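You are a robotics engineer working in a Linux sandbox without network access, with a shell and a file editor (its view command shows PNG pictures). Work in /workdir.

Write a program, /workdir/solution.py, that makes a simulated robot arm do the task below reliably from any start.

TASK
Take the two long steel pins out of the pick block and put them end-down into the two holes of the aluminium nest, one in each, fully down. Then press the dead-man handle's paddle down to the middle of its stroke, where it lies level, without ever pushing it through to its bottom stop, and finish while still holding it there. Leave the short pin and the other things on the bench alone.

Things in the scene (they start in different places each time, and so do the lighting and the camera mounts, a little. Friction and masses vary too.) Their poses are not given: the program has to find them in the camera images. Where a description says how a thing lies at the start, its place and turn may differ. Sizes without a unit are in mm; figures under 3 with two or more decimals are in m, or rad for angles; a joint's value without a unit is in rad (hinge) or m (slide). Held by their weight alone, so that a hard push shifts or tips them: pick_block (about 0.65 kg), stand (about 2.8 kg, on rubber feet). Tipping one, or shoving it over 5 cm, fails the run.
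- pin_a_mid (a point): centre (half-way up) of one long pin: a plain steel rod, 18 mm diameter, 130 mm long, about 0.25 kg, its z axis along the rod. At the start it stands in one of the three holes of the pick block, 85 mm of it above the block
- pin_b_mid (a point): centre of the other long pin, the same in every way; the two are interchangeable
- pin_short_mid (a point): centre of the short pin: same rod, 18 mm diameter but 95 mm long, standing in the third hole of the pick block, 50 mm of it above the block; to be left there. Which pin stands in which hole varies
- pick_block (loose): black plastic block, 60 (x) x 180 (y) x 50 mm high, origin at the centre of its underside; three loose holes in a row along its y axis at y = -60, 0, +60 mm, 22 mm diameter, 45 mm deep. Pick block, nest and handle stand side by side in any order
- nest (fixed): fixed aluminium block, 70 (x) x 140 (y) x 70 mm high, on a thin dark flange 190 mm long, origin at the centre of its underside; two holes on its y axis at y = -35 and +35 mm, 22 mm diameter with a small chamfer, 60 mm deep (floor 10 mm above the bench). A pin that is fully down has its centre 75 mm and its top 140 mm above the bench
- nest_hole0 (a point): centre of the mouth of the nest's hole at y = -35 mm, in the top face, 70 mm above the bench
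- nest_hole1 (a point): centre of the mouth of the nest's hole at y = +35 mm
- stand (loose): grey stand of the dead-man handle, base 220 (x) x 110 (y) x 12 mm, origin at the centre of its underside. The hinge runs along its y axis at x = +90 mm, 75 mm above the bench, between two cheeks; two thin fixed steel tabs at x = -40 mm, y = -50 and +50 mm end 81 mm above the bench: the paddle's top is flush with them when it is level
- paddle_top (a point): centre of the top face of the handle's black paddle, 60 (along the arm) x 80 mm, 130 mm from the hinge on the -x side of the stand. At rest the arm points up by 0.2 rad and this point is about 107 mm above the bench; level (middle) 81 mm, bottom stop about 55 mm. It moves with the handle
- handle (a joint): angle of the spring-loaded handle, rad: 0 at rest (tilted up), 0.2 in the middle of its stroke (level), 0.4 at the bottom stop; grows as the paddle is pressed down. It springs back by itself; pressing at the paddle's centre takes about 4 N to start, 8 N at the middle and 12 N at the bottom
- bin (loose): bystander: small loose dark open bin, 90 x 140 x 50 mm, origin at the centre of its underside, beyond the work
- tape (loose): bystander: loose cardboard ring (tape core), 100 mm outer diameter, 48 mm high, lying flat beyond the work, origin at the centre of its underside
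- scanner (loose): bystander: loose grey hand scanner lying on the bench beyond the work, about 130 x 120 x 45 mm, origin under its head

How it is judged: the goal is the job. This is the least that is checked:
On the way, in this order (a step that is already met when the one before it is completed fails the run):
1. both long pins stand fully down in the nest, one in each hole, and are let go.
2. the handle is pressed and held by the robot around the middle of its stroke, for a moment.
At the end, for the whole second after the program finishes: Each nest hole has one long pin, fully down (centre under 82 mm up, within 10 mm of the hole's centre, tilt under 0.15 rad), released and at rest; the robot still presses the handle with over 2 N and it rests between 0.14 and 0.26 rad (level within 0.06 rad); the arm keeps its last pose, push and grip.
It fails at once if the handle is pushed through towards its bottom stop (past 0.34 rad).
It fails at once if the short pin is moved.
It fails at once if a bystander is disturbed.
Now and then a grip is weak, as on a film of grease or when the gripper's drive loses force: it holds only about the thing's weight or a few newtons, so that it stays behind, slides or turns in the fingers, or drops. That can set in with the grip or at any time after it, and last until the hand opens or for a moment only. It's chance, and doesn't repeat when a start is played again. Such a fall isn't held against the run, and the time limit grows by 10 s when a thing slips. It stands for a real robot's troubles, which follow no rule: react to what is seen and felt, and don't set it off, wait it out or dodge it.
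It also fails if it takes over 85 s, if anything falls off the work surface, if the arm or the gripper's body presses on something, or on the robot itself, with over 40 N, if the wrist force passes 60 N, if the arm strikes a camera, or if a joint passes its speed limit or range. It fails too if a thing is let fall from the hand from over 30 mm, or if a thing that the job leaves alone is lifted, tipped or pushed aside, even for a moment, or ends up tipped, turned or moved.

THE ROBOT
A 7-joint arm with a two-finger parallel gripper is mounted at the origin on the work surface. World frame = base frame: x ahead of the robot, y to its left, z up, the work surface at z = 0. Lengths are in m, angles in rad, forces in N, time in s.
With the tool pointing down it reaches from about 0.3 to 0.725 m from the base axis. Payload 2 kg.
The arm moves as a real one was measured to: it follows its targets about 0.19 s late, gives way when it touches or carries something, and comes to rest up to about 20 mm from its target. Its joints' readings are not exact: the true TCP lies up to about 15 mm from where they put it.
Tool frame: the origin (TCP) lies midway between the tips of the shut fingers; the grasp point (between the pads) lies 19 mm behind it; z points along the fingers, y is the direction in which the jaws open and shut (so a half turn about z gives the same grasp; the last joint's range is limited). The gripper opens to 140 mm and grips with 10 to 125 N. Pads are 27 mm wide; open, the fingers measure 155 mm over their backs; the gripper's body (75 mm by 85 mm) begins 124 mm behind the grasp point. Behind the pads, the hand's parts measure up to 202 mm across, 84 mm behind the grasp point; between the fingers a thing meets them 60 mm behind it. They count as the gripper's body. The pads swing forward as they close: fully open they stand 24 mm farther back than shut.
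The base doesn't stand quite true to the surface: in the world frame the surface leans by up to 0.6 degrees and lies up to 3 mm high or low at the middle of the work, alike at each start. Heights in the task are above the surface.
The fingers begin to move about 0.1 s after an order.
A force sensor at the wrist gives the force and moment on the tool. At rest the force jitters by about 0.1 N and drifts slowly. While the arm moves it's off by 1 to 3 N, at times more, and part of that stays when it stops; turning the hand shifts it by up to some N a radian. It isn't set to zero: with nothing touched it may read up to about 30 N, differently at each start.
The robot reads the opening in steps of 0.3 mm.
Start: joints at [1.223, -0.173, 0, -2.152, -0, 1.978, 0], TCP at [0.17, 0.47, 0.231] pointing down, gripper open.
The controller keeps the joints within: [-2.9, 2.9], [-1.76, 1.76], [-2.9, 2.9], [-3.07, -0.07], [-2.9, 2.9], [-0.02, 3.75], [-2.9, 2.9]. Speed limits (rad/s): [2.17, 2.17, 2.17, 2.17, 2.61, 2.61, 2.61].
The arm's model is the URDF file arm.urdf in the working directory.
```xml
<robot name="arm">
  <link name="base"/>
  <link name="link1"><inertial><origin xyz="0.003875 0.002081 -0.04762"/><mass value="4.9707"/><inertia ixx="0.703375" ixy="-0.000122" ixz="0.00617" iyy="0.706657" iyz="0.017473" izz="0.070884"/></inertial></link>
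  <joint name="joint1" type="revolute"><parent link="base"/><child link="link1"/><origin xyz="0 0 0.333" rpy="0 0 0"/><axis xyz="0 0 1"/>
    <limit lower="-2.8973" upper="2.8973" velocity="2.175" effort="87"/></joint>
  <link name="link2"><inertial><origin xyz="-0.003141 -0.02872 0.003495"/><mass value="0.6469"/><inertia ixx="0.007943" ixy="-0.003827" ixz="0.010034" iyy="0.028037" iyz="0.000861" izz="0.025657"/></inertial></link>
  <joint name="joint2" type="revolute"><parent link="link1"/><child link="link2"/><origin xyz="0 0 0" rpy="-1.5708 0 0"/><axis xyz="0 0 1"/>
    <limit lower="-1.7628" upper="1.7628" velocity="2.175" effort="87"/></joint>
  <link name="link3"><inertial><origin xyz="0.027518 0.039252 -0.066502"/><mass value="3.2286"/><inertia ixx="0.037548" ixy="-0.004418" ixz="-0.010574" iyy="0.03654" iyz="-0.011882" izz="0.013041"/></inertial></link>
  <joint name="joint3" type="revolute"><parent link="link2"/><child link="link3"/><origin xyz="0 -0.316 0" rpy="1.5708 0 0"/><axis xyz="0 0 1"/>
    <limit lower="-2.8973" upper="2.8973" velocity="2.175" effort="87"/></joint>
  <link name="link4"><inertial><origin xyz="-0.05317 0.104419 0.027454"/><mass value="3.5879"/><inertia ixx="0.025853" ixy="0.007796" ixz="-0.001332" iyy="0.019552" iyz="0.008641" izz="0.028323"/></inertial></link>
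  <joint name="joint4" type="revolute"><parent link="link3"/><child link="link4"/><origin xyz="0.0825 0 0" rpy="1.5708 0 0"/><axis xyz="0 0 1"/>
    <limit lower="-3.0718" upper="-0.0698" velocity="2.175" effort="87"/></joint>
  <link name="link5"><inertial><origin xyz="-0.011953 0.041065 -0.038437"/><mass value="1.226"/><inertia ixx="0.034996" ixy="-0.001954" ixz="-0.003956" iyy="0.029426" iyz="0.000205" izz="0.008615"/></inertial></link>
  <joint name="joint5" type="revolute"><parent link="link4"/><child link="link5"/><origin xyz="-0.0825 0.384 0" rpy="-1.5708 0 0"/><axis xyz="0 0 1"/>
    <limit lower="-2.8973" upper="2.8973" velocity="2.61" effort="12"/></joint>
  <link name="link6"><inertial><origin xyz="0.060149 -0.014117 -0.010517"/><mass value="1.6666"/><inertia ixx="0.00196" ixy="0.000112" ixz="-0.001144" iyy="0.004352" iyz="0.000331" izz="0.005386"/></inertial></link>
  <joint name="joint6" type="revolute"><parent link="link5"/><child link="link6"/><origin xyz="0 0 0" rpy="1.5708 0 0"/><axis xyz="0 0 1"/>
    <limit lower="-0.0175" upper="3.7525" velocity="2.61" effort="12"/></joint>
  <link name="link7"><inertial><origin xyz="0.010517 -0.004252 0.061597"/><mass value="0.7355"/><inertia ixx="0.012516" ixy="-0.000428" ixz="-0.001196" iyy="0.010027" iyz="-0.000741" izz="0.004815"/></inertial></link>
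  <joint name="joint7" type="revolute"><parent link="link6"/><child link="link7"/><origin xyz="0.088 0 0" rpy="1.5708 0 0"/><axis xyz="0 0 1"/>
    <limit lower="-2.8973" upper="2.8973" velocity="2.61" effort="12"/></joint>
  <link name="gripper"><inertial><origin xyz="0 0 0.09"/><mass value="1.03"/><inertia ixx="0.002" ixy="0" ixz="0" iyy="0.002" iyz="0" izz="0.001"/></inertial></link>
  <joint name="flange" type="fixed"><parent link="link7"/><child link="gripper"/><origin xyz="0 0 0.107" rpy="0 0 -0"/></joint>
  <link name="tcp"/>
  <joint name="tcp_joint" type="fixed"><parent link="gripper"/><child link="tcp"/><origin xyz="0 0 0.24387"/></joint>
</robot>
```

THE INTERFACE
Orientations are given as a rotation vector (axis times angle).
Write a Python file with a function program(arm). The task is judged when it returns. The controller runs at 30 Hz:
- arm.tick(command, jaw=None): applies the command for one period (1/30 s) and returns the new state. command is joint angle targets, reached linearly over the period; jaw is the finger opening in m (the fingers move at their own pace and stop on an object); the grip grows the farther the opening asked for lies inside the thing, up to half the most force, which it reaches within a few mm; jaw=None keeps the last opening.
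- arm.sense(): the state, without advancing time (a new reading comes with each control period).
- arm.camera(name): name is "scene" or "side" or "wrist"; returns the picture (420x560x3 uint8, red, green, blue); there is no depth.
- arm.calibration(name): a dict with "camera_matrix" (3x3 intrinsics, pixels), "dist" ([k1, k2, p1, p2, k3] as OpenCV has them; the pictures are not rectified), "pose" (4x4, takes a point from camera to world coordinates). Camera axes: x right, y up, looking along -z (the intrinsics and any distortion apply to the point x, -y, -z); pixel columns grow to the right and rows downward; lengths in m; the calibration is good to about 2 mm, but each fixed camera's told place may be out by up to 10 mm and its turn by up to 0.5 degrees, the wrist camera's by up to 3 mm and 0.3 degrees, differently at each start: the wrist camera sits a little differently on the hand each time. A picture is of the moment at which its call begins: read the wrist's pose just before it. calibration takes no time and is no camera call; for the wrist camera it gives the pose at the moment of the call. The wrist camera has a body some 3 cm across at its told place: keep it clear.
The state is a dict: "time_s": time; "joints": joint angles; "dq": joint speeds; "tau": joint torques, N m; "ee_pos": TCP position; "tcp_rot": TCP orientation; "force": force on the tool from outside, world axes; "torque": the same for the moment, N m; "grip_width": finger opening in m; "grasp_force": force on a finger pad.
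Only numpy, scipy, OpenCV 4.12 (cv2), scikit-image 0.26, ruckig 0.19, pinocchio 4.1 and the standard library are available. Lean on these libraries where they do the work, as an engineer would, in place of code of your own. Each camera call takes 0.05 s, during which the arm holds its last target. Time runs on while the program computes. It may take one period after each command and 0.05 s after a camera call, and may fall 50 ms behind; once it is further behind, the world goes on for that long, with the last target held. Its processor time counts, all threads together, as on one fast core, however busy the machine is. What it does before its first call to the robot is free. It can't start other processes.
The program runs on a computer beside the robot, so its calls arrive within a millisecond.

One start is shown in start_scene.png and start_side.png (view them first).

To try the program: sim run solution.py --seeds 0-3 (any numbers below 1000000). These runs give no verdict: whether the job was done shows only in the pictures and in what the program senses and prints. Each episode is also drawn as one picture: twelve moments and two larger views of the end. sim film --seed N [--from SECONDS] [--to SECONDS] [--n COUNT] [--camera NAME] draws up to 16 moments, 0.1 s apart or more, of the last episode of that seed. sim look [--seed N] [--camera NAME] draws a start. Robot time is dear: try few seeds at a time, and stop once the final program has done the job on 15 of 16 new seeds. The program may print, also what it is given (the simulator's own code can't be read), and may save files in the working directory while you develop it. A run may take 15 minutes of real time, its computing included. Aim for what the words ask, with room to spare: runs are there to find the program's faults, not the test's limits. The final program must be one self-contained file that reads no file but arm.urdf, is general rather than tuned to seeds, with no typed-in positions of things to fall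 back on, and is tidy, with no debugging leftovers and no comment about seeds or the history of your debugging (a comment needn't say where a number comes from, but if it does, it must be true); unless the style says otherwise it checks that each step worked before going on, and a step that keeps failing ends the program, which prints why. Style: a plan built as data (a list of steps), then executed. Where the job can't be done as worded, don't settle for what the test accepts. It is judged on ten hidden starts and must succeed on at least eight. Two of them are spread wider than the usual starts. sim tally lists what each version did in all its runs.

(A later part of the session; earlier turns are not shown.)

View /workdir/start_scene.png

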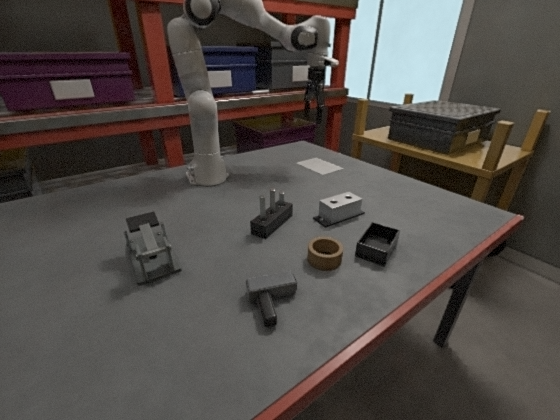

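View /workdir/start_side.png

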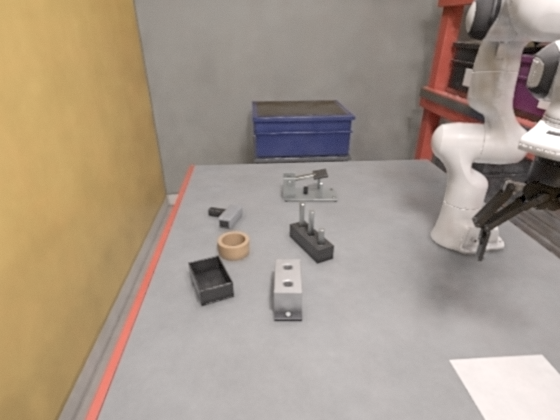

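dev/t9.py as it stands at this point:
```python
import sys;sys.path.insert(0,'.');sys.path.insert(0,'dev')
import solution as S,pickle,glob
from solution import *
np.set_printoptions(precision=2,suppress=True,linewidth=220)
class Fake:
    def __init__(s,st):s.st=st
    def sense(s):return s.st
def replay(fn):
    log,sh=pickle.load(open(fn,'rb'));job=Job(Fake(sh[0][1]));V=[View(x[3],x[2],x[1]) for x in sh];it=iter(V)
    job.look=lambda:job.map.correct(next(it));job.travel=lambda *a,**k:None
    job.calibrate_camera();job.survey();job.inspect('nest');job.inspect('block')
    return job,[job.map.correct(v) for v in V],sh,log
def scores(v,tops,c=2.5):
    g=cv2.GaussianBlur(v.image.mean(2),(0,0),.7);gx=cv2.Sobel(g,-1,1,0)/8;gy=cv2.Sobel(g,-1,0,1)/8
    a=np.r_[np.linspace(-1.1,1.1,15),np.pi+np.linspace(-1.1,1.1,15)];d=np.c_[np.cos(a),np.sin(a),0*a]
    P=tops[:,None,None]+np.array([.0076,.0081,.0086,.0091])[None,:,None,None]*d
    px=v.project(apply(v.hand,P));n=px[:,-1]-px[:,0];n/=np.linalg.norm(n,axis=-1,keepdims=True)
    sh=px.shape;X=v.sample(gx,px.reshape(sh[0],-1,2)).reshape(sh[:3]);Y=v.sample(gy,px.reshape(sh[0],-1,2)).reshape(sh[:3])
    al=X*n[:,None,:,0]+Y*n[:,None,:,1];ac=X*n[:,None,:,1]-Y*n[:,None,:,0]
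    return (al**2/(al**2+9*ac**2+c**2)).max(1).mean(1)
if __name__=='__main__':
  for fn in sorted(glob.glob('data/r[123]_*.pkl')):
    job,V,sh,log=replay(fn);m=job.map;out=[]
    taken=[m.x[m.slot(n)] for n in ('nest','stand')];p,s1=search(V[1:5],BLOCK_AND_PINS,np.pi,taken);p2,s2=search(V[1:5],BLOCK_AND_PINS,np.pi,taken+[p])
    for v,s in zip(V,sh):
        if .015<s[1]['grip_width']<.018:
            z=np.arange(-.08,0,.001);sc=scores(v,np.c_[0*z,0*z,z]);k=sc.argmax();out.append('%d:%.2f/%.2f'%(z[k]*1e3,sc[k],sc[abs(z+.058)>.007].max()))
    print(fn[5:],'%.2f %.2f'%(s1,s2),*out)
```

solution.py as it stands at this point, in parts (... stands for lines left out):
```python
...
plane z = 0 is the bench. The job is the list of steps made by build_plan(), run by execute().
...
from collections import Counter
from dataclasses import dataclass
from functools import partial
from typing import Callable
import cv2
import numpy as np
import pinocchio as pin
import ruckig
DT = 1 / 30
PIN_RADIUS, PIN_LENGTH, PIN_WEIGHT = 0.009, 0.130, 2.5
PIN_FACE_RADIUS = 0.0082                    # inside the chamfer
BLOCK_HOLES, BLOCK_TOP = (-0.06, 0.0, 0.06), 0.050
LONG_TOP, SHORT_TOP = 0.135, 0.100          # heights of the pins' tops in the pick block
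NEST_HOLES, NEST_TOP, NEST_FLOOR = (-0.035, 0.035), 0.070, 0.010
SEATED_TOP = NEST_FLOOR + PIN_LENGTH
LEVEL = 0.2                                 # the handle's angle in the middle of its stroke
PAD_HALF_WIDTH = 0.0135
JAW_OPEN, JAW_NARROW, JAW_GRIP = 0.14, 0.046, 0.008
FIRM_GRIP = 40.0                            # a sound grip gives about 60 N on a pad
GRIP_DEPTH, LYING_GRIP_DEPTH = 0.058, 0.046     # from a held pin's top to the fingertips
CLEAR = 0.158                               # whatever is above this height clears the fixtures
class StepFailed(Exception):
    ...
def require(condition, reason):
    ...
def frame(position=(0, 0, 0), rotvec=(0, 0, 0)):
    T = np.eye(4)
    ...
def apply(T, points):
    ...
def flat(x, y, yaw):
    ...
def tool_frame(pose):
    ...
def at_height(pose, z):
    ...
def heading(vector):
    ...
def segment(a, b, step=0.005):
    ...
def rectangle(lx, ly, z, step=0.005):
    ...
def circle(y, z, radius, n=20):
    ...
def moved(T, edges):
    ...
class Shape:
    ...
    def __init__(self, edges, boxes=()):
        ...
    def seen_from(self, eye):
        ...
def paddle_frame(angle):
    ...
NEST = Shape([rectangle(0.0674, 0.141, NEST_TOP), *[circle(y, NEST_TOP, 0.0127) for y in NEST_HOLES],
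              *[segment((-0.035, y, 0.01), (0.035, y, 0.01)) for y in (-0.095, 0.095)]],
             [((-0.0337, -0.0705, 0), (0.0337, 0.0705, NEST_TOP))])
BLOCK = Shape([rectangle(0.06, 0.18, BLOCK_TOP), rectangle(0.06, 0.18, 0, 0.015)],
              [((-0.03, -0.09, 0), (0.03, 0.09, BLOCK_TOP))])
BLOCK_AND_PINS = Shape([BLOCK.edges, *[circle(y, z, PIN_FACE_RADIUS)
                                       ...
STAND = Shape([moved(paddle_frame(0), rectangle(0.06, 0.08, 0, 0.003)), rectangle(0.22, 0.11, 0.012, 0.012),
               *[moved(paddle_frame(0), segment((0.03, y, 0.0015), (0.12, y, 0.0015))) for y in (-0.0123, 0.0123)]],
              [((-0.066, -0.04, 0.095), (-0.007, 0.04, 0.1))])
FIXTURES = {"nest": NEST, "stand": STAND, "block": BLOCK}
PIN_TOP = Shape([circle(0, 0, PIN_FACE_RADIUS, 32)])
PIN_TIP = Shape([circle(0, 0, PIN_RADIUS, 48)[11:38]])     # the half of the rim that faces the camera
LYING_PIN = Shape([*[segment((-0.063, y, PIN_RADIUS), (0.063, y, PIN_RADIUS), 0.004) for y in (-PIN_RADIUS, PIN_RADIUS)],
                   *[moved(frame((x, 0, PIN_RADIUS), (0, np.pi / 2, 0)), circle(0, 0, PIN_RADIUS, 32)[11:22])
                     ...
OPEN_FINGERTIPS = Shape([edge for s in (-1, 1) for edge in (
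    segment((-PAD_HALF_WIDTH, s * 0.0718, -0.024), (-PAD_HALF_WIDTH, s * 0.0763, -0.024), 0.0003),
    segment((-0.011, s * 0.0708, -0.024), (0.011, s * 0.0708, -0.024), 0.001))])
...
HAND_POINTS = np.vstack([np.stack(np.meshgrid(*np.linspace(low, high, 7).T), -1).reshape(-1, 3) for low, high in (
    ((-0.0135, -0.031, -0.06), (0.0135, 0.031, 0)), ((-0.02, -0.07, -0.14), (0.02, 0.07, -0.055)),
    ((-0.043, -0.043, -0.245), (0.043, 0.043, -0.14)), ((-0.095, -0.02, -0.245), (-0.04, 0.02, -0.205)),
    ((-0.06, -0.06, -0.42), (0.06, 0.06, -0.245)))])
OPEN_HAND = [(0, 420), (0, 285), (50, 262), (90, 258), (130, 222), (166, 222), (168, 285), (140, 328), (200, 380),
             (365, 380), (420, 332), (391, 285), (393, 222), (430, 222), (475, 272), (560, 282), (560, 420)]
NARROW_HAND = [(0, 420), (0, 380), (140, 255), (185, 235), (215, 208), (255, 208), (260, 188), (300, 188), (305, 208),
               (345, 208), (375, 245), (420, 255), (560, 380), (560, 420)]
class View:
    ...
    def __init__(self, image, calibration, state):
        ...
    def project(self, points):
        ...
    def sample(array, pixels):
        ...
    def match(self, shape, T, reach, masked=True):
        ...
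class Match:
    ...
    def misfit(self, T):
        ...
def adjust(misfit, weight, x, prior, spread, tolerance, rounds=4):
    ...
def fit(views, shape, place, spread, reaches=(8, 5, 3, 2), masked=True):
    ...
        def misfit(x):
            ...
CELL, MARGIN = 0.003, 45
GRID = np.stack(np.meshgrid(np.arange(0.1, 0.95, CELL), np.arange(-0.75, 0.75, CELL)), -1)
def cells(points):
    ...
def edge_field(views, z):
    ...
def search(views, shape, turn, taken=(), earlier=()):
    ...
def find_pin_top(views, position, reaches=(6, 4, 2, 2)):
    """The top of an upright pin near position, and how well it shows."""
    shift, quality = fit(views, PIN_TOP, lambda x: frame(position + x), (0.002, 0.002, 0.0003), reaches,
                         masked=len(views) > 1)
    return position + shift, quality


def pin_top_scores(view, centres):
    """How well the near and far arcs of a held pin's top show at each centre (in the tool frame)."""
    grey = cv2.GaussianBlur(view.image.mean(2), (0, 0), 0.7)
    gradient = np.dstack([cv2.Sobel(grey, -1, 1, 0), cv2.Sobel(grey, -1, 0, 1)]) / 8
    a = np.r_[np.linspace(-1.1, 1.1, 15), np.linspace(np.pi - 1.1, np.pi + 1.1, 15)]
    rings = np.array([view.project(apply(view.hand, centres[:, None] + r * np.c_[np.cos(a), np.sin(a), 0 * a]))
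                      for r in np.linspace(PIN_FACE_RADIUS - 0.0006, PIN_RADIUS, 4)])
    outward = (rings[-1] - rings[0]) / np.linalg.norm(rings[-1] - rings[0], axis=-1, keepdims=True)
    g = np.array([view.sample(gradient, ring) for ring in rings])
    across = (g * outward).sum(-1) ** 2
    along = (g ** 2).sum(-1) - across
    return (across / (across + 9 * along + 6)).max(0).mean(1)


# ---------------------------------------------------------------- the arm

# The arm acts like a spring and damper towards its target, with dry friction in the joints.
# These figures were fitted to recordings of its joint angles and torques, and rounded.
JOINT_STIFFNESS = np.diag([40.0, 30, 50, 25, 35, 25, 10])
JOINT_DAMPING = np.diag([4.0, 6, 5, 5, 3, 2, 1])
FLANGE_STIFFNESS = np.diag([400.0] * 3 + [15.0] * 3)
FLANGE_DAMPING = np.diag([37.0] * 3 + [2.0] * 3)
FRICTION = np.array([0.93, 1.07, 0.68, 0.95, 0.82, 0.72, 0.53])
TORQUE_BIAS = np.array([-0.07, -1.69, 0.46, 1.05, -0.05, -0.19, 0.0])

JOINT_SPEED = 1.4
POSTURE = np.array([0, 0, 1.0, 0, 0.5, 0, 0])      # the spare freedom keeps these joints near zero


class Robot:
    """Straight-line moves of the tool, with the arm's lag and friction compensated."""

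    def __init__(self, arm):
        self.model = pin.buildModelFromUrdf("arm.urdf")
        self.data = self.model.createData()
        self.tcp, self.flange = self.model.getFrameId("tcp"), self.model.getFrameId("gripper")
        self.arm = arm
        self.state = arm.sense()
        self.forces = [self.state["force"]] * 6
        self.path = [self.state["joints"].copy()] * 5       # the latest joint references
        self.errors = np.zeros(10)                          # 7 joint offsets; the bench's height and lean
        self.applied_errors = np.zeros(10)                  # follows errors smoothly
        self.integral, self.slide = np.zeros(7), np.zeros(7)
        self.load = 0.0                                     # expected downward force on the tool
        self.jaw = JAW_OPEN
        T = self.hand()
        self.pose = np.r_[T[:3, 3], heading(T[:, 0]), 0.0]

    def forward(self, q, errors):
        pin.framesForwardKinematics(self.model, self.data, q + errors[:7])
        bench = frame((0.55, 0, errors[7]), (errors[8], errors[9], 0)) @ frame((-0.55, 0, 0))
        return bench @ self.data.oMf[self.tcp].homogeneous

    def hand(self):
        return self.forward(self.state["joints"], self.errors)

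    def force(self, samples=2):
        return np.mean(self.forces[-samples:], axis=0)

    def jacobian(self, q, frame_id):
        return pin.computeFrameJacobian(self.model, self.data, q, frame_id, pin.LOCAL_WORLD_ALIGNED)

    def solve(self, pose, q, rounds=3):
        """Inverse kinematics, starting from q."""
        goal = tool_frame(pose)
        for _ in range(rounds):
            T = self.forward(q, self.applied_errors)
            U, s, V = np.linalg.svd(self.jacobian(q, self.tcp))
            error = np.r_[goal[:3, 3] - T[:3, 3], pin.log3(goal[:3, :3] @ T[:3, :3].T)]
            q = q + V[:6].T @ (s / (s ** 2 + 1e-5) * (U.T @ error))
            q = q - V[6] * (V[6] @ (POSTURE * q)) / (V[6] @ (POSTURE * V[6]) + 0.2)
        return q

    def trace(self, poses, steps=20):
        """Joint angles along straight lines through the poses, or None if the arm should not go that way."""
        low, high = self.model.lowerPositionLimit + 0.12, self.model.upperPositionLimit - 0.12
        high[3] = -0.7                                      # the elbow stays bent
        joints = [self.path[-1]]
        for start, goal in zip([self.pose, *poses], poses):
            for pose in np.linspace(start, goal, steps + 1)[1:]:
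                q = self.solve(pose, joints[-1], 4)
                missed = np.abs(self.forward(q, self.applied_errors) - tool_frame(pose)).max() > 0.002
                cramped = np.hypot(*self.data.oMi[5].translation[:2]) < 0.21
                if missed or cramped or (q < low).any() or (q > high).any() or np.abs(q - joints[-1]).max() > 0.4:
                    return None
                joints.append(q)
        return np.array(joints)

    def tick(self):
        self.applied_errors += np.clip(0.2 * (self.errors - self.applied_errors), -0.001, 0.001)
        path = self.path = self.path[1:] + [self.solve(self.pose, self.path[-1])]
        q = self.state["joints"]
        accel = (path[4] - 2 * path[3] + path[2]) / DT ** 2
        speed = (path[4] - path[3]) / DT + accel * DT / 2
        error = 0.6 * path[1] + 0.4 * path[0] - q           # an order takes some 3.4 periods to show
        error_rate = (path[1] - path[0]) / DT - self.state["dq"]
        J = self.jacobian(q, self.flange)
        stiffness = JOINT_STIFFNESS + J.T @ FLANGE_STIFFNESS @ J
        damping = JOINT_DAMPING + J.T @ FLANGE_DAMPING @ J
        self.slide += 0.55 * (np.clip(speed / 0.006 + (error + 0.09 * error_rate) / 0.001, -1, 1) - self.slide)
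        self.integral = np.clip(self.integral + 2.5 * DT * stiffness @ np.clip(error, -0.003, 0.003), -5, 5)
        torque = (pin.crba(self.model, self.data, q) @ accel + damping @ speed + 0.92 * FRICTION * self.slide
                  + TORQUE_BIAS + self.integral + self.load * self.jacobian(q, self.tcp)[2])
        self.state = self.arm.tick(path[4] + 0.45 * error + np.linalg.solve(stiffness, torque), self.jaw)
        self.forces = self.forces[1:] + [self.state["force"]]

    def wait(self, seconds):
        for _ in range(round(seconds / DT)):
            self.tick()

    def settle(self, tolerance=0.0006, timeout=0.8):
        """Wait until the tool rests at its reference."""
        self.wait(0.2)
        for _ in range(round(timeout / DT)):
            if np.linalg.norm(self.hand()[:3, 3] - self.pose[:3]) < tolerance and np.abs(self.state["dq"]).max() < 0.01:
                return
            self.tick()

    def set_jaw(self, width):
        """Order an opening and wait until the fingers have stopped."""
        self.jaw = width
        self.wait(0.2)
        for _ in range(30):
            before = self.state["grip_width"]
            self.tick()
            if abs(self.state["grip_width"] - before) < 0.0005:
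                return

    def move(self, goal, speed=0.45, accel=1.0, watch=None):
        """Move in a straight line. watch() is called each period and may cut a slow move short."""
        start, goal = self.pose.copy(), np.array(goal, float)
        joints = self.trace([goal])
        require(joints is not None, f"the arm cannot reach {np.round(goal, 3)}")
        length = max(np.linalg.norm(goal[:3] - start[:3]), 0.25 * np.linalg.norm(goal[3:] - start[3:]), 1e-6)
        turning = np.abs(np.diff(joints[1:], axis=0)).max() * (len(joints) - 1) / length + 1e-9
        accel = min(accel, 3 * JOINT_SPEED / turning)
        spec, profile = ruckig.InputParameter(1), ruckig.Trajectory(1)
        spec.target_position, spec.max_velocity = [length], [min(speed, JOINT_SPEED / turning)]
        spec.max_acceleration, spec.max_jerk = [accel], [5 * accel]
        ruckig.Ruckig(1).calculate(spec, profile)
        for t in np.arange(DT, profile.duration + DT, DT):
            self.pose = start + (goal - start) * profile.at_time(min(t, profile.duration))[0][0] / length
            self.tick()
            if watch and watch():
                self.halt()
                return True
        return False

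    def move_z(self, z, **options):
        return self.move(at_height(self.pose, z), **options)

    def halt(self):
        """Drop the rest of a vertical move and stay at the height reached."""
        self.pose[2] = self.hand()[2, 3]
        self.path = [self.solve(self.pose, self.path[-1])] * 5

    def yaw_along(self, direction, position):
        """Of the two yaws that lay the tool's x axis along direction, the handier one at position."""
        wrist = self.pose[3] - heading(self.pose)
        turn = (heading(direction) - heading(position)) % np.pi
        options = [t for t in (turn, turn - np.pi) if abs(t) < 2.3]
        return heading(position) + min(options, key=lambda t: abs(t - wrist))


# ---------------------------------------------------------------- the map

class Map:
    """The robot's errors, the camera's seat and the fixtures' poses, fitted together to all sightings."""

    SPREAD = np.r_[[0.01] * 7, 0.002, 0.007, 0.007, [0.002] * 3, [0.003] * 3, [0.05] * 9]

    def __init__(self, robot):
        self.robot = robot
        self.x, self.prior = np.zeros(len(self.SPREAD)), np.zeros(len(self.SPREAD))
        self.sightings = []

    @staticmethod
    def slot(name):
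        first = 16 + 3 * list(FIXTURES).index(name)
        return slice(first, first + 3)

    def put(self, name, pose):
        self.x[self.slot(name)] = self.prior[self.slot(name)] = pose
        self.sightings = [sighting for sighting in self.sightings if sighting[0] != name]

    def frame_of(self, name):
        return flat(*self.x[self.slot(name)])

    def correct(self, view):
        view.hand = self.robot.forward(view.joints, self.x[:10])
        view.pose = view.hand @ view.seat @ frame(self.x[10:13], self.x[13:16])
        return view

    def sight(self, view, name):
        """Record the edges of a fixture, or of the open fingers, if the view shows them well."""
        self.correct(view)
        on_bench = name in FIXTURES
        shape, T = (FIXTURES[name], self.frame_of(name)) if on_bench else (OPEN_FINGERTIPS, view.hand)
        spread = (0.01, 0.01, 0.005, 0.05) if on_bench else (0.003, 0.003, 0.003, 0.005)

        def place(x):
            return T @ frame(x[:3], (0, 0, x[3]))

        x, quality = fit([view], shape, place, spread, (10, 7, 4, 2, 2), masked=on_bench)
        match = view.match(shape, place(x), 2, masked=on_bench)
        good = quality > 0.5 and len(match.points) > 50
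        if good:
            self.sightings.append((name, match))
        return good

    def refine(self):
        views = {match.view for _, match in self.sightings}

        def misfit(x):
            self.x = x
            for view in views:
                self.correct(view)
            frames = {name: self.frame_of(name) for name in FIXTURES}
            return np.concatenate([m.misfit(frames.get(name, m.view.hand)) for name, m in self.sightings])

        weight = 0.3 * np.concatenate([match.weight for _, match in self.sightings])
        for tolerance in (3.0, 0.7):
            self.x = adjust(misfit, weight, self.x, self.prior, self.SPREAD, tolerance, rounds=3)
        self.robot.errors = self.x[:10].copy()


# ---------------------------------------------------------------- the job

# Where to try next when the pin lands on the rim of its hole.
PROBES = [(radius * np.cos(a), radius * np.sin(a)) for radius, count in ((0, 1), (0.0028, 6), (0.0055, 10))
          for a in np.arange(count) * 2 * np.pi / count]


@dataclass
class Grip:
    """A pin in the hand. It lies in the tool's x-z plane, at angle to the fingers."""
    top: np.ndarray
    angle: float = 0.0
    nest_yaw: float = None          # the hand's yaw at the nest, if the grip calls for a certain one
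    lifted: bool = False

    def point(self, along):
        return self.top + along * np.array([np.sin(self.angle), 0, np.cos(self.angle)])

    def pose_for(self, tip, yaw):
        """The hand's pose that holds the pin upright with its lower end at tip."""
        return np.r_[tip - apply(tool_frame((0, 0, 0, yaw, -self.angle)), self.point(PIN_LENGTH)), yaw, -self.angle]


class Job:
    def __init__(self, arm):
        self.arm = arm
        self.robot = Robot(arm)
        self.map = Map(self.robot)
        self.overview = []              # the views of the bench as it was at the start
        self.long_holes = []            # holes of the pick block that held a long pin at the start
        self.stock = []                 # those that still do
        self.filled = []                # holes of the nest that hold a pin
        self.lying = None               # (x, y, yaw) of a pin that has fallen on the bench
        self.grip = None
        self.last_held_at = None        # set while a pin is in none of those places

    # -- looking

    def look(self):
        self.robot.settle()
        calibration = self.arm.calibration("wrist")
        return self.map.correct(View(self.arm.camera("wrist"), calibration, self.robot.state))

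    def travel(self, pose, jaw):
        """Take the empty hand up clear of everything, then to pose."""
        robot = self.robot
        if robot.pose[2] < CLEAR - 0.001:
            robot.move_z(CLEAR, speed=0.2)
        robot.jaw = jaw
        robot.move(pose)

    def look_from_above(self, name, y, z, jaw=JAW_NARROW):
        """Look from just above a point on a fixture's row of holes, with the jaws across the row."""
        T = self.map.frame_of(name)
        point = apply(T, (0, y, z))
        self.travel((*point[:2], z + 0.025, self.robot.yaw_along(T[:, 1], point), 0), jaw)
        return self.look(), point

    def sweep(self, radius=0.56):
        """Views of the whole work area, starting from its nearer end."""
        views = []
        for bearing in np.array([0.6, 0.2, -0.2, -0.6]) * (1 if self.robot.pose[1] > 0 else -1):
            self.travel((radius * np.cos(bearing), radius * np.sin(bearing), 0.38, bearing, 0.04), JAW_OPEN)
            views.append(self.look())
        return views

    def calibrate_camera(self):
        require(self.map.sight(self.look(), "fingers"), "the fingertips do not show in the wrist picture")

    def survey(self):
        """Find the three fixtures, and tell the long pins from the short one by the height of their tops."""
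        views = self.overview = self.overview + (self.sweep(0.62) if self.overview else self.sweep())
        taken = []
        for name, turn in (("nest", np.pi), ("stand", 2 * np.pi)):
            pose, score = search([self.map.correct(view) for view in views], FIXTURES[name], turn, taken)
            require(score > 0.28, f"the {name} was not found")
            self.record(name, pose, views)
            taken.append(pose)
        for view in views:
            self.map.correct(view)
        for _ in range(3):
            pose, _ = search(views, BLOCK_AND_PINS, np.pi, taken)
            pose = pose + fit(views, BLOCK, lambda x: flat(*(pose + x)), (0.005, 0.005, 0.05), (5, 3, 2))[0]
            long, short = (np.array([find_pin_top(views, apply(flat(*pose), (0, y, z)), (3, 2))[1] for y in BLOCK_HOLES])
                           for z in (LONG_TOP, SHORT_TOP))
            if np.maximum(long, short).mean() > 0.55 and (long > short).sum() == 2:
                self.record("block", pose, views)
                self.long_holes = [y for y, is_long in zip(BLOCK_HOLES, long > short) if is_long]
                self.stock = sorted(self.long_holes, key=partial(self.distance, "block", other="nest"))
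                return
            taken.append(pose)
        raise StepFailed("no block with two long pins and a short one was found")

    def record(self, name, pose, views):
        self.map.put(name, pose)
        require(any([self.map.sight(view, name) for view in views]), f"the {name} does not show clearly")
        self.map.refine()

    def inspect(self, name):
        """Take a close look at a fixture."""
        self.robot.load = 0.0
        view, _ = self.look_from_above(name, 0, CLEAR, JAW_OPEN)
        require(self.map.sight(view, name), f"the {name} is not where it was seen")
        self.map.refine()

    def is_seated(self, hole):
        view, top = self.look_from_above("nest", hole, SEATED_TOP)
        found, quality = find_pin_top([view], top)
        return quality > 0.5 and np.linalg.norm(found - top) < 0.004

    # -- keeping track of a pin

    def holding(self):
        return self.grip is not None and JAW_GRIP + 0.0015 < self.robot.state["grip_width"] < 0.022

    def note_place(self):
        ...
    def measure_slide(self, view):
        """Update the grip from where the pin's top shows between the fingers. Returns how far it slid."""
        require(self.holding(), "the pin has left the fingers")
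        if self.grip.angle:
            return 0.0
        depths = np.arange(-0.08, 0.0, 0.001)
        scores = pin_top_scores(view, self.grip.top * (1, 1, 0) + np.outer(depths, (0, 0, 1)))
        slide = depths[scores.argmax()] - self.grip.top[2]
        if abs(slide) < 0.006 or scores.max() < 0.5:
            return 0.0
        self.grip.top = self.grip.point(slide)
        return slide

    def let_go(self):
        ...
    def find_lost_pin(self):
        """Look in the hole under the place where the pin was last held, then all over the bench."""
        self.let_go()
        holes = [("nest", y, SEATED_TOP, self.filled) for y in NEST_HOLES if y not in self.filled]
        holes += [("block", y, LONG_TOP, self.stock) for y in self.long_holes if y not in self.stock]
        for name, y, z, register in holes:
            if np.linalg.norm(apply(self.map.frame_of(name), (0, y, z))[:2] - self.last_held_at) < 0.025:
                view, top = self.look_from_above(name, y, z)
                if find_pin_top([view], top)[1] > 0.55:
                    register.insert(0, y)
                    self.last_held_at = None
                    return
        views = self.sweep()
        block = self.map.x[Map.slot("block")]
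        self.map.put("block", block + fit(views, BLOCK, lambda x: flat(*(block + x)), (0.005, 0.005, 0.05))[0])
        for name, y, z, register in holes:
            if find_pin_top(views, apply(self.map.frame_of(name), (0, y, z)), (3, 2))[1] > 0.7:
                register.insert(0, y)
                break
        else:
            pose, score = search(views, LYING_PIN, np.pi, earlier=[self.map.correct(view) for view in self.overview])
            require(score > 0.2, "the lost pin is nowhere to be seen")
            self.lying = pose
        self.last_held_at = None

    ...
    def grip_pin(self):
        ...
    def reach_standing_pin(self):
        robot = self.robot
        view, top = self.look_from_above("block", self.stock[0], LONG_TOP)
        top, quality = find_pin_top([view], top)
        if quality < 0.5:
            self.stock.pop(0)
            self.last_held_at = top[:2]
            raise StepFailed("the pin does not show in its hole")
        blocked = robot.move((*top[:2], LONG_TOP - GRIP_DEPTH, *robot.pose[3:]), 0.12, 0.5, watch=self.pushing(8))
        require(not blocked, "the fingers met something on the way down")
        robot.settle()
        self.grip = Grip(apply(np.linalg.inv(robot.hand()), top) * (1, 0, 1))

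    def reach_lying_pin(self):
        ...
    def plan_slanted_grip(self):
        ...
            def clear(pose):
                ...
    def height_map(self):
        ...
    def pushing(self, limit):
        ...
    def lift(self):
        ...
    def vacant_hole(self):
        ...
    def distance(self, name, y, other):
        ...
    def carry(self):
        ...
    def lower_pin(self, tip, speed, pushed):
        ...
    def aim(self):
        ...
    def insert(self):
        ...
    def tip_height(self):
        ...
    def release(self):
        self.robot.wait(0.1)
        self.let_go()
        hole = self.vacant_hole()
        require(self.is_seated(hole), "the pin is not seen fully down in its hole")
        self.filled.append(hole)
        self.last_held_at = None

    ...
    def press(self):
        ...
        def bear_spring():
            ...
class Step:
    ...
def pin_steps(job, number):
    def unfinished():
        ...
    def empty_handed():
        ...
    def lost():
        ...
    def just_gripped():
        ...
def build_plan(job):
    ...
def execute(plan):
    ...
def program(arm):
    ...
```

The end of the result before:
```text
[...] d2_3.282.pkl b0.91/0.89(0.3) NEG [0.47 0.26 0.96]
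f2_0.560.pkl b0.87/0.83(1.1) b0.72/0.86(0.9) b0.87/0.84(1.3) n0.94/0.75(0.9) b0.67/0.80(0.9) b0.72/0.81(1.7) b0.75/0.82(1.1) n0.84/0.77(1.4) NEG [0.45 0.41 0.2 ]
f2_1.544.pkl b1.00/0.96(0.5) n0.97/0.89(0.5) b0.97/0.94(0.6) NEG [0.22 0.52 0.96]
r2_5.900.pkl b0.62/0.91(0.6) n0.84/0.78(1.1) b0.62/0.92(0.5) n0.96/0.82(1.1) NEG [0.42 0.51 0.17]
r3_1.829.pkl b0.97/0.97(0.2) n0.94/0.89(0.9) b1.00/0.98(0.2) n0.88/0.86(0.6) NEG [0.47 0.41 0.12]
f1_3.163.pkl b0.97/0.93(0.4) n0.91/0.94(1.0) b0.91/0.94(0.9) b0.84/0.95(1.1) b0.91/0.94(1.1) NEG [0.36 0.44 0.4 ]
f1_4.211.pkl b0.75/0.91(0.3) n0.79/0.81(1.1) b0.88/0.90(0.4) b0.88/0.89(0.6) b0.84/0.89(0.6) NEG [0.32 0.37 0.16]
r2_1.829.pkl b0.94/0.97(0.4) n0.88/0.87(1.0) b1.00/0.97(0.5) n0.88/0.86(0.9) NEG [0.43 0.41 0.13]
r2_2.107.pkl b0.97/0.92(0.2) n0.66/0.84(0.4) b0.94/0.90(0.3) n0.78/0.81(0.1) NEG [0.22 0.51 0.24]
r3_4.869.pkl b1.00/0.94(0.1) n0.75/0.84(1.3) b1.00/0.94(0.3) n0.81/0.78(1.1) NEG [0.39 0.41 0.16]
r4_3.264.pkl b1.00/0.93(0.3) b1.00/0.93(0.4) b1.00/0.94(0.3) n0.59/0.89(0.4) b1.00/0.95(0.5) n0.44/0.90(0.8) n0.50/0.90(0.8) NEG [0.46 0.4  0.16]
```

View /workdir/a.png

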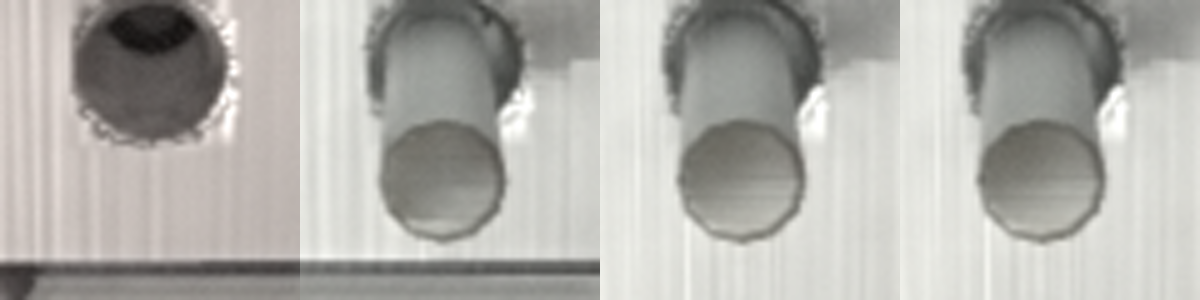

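```bash
cd /workdir; python - <<'E'
s=open('solution.py').read()
def rep(a,b):
    global s
    assert s.count(a)==1,(s.count(a),a);s=s.replace(a,b)
a=s.index("def pin_top_scores");b=s.index("    outward = ")
s=s[:a]+'''def ring_scores(view, T, centres, angles):
    """How well the rim of a pin's top shows, at those angles around each of the centres in frame T."""
    grey = cv2.GaussianBlur(view.image.mean(2), (0, 0), 0.7)
    gradient = np.dstack([cv2.Sobel(grey, -1, 1, 0), cv2.Sobel(grey, -1, 0, 1)]) / 8
    spokes = np.c_[np.cos(angles), np.sin(angles), 0 * angles]
    rings = np.array([view.project(apply(T, centres[:, None] + radius * spokes))
                      for radius in np.linspace(PIN_FACE_RADIUS - 0.0006, PIN_RADIUS, 4)])
'''+s[b:]
rep('''.max(0).mean(1)

''','''.max(0).mean(1)


def shows_pin_top(view, position):
    """Whether a close view has the top of an upright pin within 4 mm of position."""
    offsets = np.mgrid[-8:9, -8:9, 0:1].reshape(3, -1).T * 0.0005
    return ring_scores(view, frame(position), offsets, np.arange(32) * np.pi / 16).max() > 0.62

''')
rep('''        scores = pin_top_scores(view, self.grip.top * (1, 1, 0) + np.outer(depths, (0, 0, 1)))
''','''        arc = np.linspace(-1.1, 1.1, 15)        # the pads hide the rim's sides
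        centres = self.grip.top * (1, 1, 0) + np.outer(depths, (0, 0, 1))
        scores = ring_scores(view, view.hand, centres, np.r_[arc, arc + np.pi])
''')
a=s.index("    def is_seated");b=s.index("    # -- keeping track")
s=s[:a]+s[b:]
rep('''        require(self.is_seated(hole), "the pin is not seen fully down in its hole")
''','''        require(shows_pin_top(*self.look_from_above("nest", hole, SEATED_TOP)), "the pin is not seen fully down")
''')
rep('''                view, top = self.look_from_above(name, y, z)
                if find_pin_top([view], top)[1] > 0.55:
''','''                if shows_pin_top(*self.look_from_above(name, y, z)):
''')
rep('''        top, quality = find_pin_top([view], top)
        if quality < 0.5:
''','''        if not shows_pin_top(view, top):
''')
rep('''            raise StepFailed("the pin does not show in its hole")
''','''            raise StepFailed("the pin does not show in its hole")
        top, _ = find_pin_top([view], top)
''')
open('solution.py','w').write(s)
E
python -c "import solution" && sim run solution.py --seeds 200-207
```

```text
seed 200: ran (49.66 s, 1.49 s of it while the program computed)
  peaks (forces smoothed over 0.04 s; joint_speed as a share of its limit): {'wrist_N': 8.43, 'joint_speed': 0.54}
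  printed:
    Done: both pins are seated and the paddle is held level.
seed 201: ran (47.8 s, 1.43 s of it while the program computed)
  peaks (forces smoothed over 0.04 s; joint_speed as a share of its limit): {'wrist_N': 8.68, 'joint_speed': 0.54}
  printed:
    Done: both pins are seated and the paddle is held level.
seed 202: ran (51.75 s, 1.42 s of it while the program computed)
  peaks (forces smoothed over 0.04 s; joint_speed as a share of its limit): {'wrist_N': 8.81, 'joint_speed': 0.52}
  printed:
    Done: both pins are seated and the paddle is held level.
seed 203: ran (54.11 s, 1.54 s of it while the program computed)
  peaks (forces smoothed over 0.04 s; joint_speed as a share of its limit): {'wrist_N': 8.68, 'joint_speed': 0.55}
  printed:
    Done: both pins are seated and the paddle is held level.
seed 204: ran (52.65 s, 1.38 s of it while the program computed)
  peaks (forces smoothed over 0.04 s; joint_speed as a share of its limit): {'wrist_N': 8.49, 'joint_speed': 0.54}
  printed:
    Done: both pins are seated and the paddle is held level.
seed 205: ran (52.28 s, 1.45 s of it while the program computed)
  peaks (forces smoothed over 0.04 s; joint_speed as a share of its limit): {'wrist_N': 8.6, 'joint_speed': 0.52}
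  printed:
    Done: both pins are seated and the paddle is held level.
seed 206: ran (51.73 s, 1.49 s of it while the program computed)
  peaks (forces smoothed over 0.04 s; joint_speed as a share of its limit): {'wrist_N': 8.56, 'joint_speed': 0.52}
  printed:
    Done: both pins are seated and the paddle is held level.
seed 207: ran (54.93 s, 1.3 s of it while the program computed)
  peaks (forces smoothed over 0.04 s; joint_speed as a share of its limit): {'wrist_N': 8.64, 'joint_speed': 0.54}
  printed:
    'lift pin 2' failed: the grip gave way, so the pin was set down again. Trying again.
    Done: both pins are seated and the paddle is held level.
seed 200 drawn, picture: /workdir/pics/film_51_200.png
seed 201 drawn, picture: /workdir/pics/film_51_201.png
seed 202 drawn, picture: /workdir/pics/film_51_202.png
seed 203 drawn, picture: /workdir/pics/film_51_203.png
seed 204 drawn, picture: /workdir/pics/film_51_204.png
seed 205 drawn, picture: /workdir/pics/film_51_205.png
seed 206 drawn, picture: /workdir/pics/film_51_206.png
seed 207 drawn, picture: /workdir/pics/film_51_207.png
8 run
```

```bash
cd /workdir; sim run solution.py --seeds 208-215
```

```text
seed 208: ran (47.4 s, 1.43 s of it while the program computed)
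  peaks (forces smoothed over 0.04 s; joint_speed as a share of its limit): {'wrist_N': 8.49, 'joint_speed': 0.51}
  printed:
    Done: both pins are seated and the paddle is held level.
seed 209: ran (56.82 s, 1.38 s of it while the program computed)
  peaks (forces smoothed over 0.04 s; joint_speed as a share of its limit): {'wrist_N': 8.66, 'joint_speed': 0.46}
  printed:
    'lift pin 2' failed: the grip gave way, so the pin was set down again. Trying again.
    Done: both pins are seated and the paddle is held level.
seed 210: ran (53.79 s, 1.39 s of it while the program computed)
  peaks (forces smoothed over 0.04 s; joint_speed as a share of its limit): {'wrist_N': 8.69, 'joint_speed': 0.49}
  printed:
    Done: both pins are seated and the paddle is held level.
seed 211: ran (53.61 s, 1.38 s of it while the program computed)
  peaks (forces smoothed over 0.04 s; joint_speed as a share of its limit): {'wrist_N': 8.61, 'joint_speed': 0.53}
  printed:
    Done: both pins are seated and the paddle is held level.
seed 212: ran (50.07 s, 1.4 s of it while the program computed)
  peaks (forces smoothed over 0.04 s; joint_speed as a share of its limit): {'wrist_N': 8.61, 'joint_speed': 0.54}
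  printed:
    Done: both pins are seated and the paddle is held level.
seed 213: ran (56.1 s, 1.63 s of it while the program computed)
  peaks (forces smoothed over 0.04 s; joint_speed as a share of its limit): {'wrist_N': 8.59, 'joint_speed': 0.57}
  printed:
    Done: both pins are seated and the paddle is held level.
seed 214: ran (53.56 s, 1.69 s of it while the program computed)
  peaks (forces smoothed over 0.04 s; joint_speed as a share of its limit): {'wrist_N': 8.57, 'joint_speed': 0.53}
  printed:
    Done: both pins are seated and the paddle is held level.
seed 215: ran (52.24 s, 1.21 s of it while the program computed)
  peaks (forces smoothed over 0.04 s; joint_speed as a share of its limit): {'wrist_N': 8.72, 'joint_speed': 0.56}
  printed:
    Done: both pins are seated and the paddle is held level.
seed 208 drawn, picture: /workdir/pics/film_59_208.png
seed 209 drawn, picture: /workdir/pics/film_59_209.png
seed 210 drawn, picture: /workdir/pics/film_59_210.png
seed 211 drawn, picture: /workdir/pics/film_59_211.png
seed 212 drawn, picture: /workdir/pics/film_59_212.png
seed 213 drawn, picture: /workdir/pics/film_59_213.png
seed 214 drawn, picture: /workdir/pics/film_59_214.png
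seed 215 drawn, picture: /workdir/pics/film_59_215.png
8 run
```

```bash
cd /workdir; python - <<'E'
import cv2,numpy as np,glob
I=[]
for f in sorted(glob.glob('pics/film_5[19]_2*.png')):
    im=cv2.imread(f);g=lambda a:cv2.resize(a[75:185,55:255],None,fx=2.2,fy=2.2,interpolation=cv2.INTER_CUBIC)
    t=np.hstack([g(im[:225,:300]),g(im[450:675,900:])]);cv2.putText(t,f[-7:-4],(5,22),0,.7,(0,255,255),2);I.append(t)
for n,J in (('a',I[:8]),('b',I[8:])):cv2.imwrite(n+'.png',np.vstack([np.hstack(J[i:i+2]) for i in range(0,8,2)]))
E
cat > dev/t12.py <<'E'
import sys;sys.path.insert(0,'dev')
from t9 import *
for fn in sorted(glob.glob('data/r[34]_*.pkl')+glob.glob('data/f2_*.pkl')):
    job,V,sh,log=replay(fn);y=[y for y in BLOCK_HOLES if y not in job.long_holes][0];p=apply(job.map.frame_of('block'),(0,y,.1));o=[]
    for v in V[6:]:
        px=v.project(p)
        if np.linalg.norm(v.hand[:2,3]-p[:2])<.13 and 30<px[1]<370 and v.hand[2,3]>.15:
            f,q=find_pin_top([v],p)
            if q>.7:o.append(f[:2])
    print(fn,len(o),'max shift mm %.1f'%(np.linalg.norm(np.array(o)-o[0],axis=1).max()*1e3))
E
python dev/t12.py; sim tally; grep -nE "print|seed|open\(" solution.py; python - <<'E'
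import ast,re
s=open('/workdir/solution.py').read()
for n in set(re.findall(r'^(?:\s*def |class )(\w+)',s,re.M)+re.findall(r'\b[A-Z][A-Z_]{2,}\b',s)):
    if len(re.findall(r'\b'+n+r'\b',s))<2:print('once',n)
E
```

View /workdir/a.png

View /workdir/b.png

```text
data/f2_0.560.pkl 8 max shift mm 1.8
data/f2_1.544.pkl 5 max shift mm 0.4
data/f2_10.296.pkl 4 max shift mm 0.5
data/r3_1.829.pkl 4 max shift mm 0.6
data/r3_4.869.pkl 4 max shift mm 0.8
data/r4_3.264.pkl 7 max shift mm 0.6
versions 1-2: 8 runs
version 3, dev/excite.py: 1 runs, on seeds 0; peak wrist force 2 N, highest fall 0 mm, largest shift of a thing to be left alone 0 mm
version 4, dev/run_g1.py: 2 runs, on seeds 2-3; peak wrist force 44 N, highest fall 0 mm, largest shift of a thing to be left alone 0 mm
version 5, dev/run_dev.py: 2 runs, on seeds 0-1; peak wrist force 12 N, highest fall 0 mm, largest shift of a thing to be left alone 0 mm
version 6, dev/run_dev.py: 8 runs, on seeds 6-13; peak wrist force 16 N, highest fall 12 mm, largest shift of a thing to be left alone 0 mm
version 7, dev/run_dev.py: 2 runs, on seeds 13-14; peak wrist force 9 N, highest fall 0 mm, largest shift of a thing to be left alone 0 mm
version 8, dev/run_dev.py: 3 runs, on seeds 15-17; peak wrist force 9 N, highest fall 134 mm, largest shift of a thing to be left alone 3 mm
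version 9, dev/run_dev.py: 2 runs, on seeds 18-19; peak wrist force 20 N, highest fall 93 mm, largest shift of a thing to be left alone 2 mm
version 10, dev/run_dev.py: 3 runs, on seeds 20-22; peak wrist force 14 N, highest fall 134 mm, largest shift of a thing to be left alone 3 mm
version 11, dev/run_dev.py: 3 runs, on seeds 23-25; peak wrist force 11 N, highest fall 5 mm, largest shift of a thing to be left alone 1 mm
version 12, solution.py: 8 runs, on seeds 100-107; peak wrist force 9 N, highest fall 0 mm, largest shift of a thing to be left alone 0 mm
version 13, dev/run_dev.py: 1 runs, on seeds 105; peak wrist force 9 N, highest fall 0 mm, largest shift of a thing to be left alone 0 mm
version 14, solution.py as it stands: 16 runs, on seeds 200-215; peak wrist force 9 N, highest fall 0 mm, largest shift of a thing to be left alone 1 mm
975:                print(f"Giving up: '{step.name}' failed {step.attempts} times, lastly because {reason}.")
977:            print(f"'{step.name}' failed: {reason}. Trying again.")
979:    print("Done: both pins are seated and the paddle is held level.")
once INTER_LINEAR
once program
once LOCAL_WORLD_ALIGNED
```

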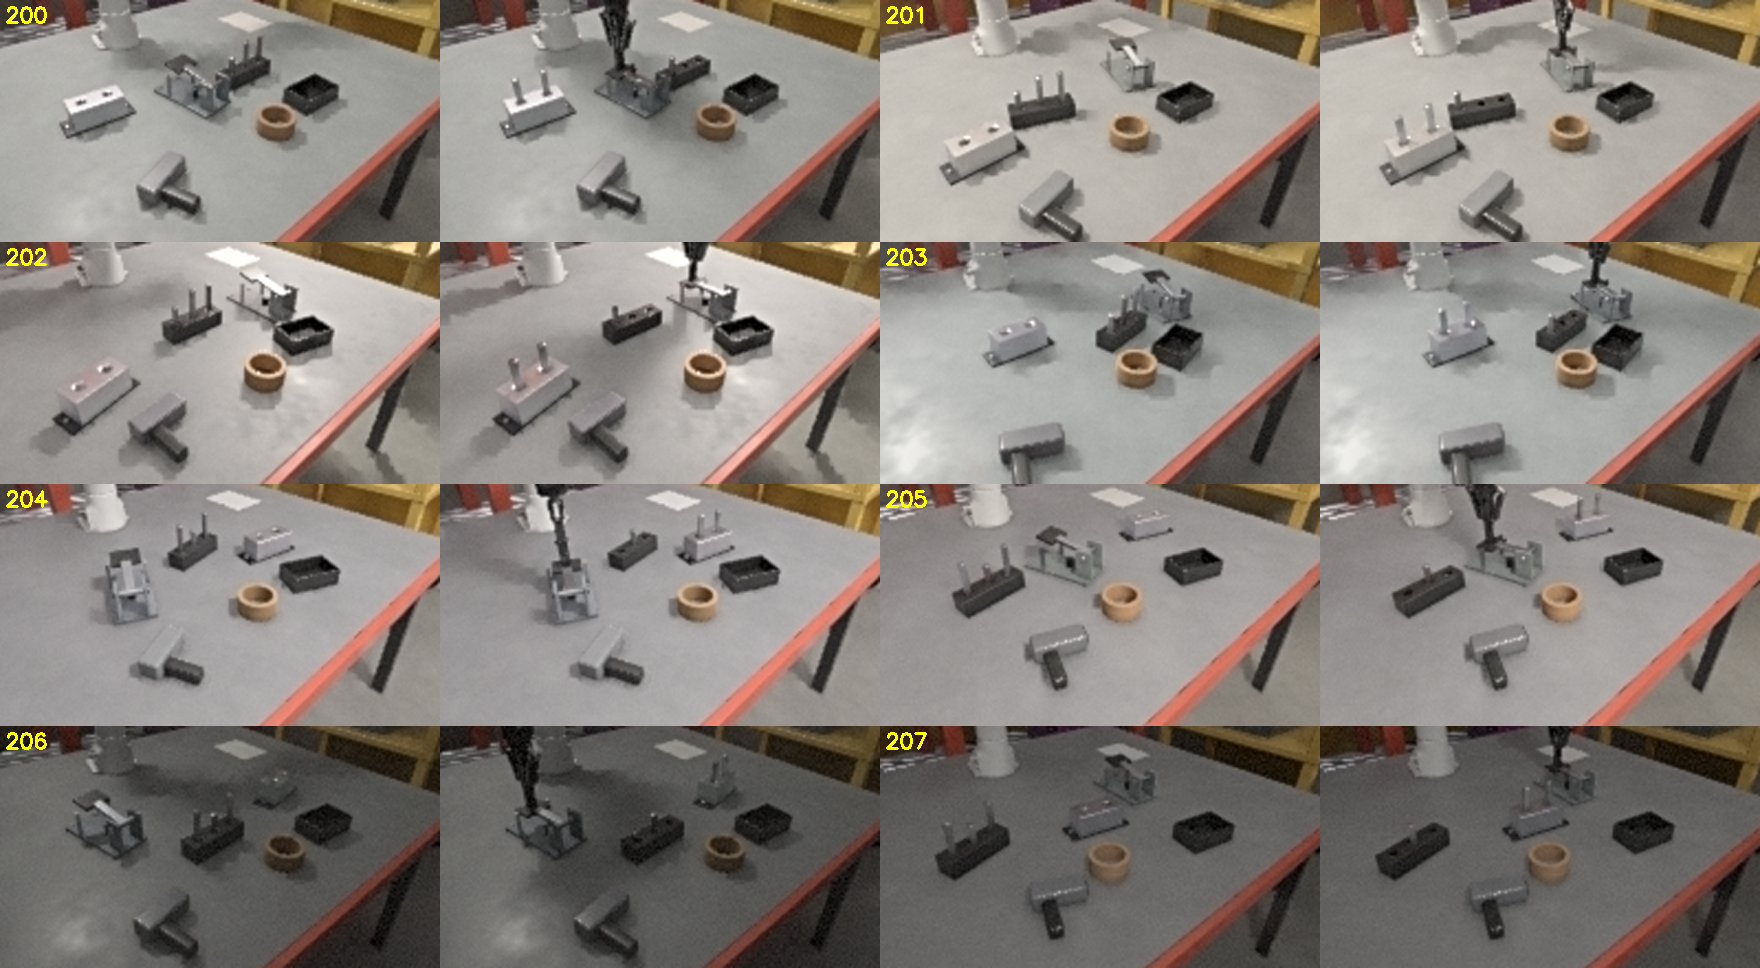

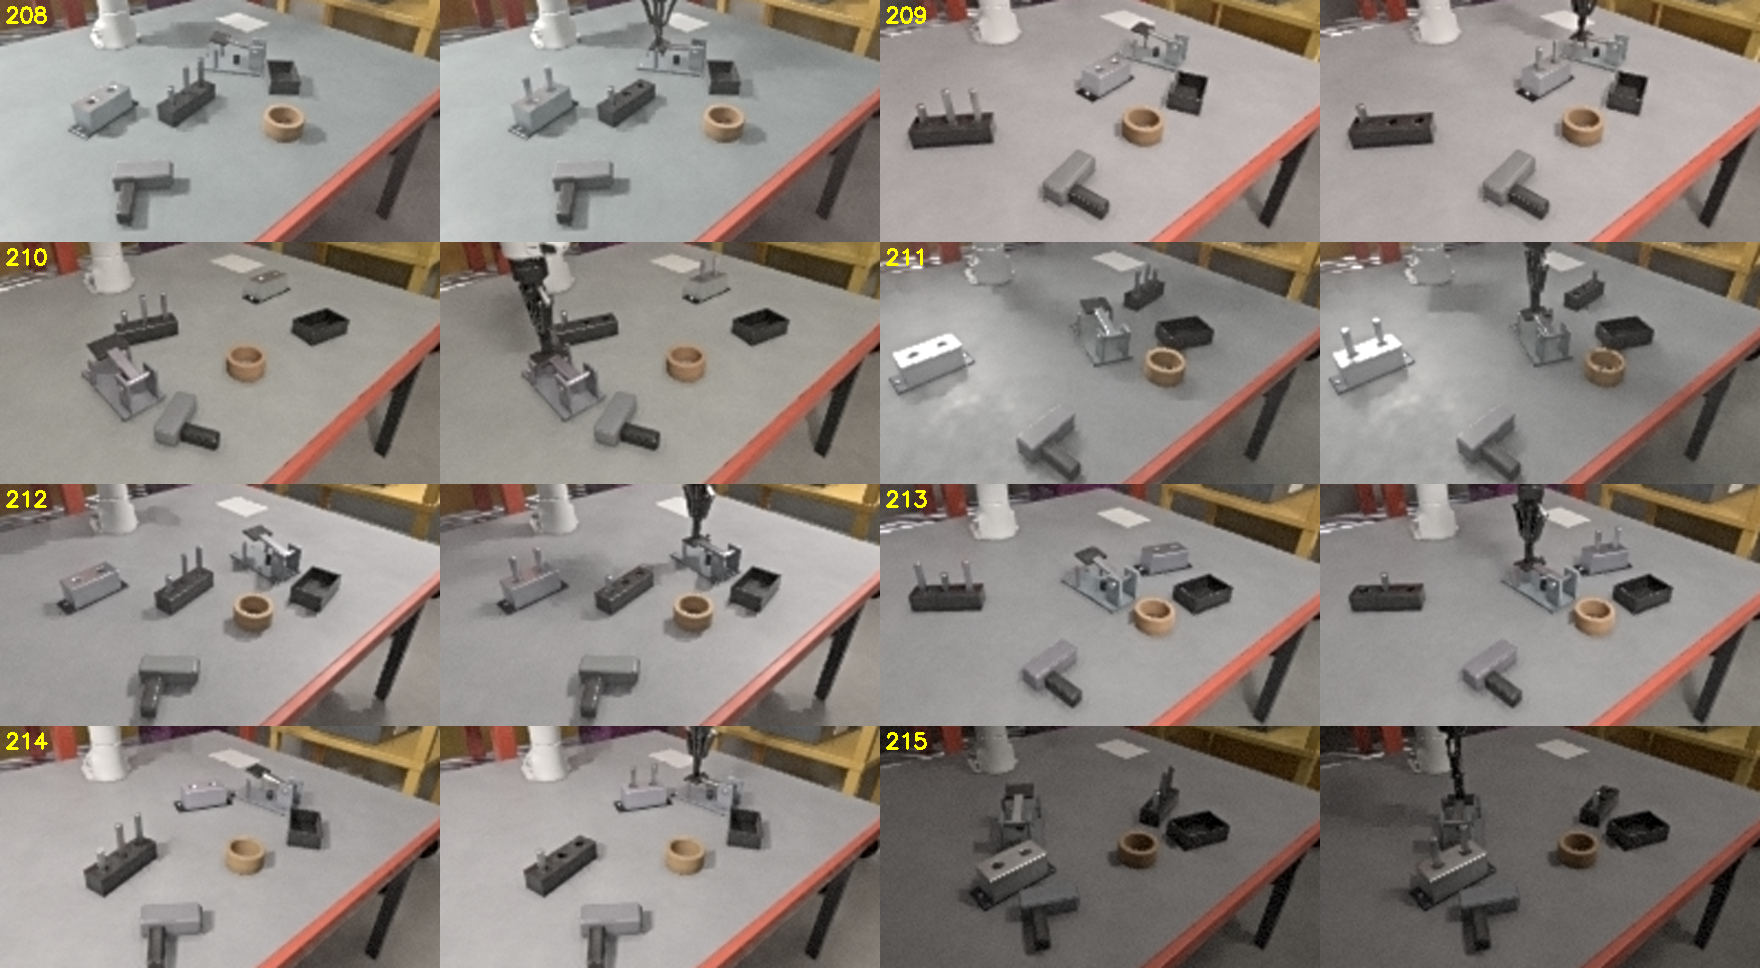

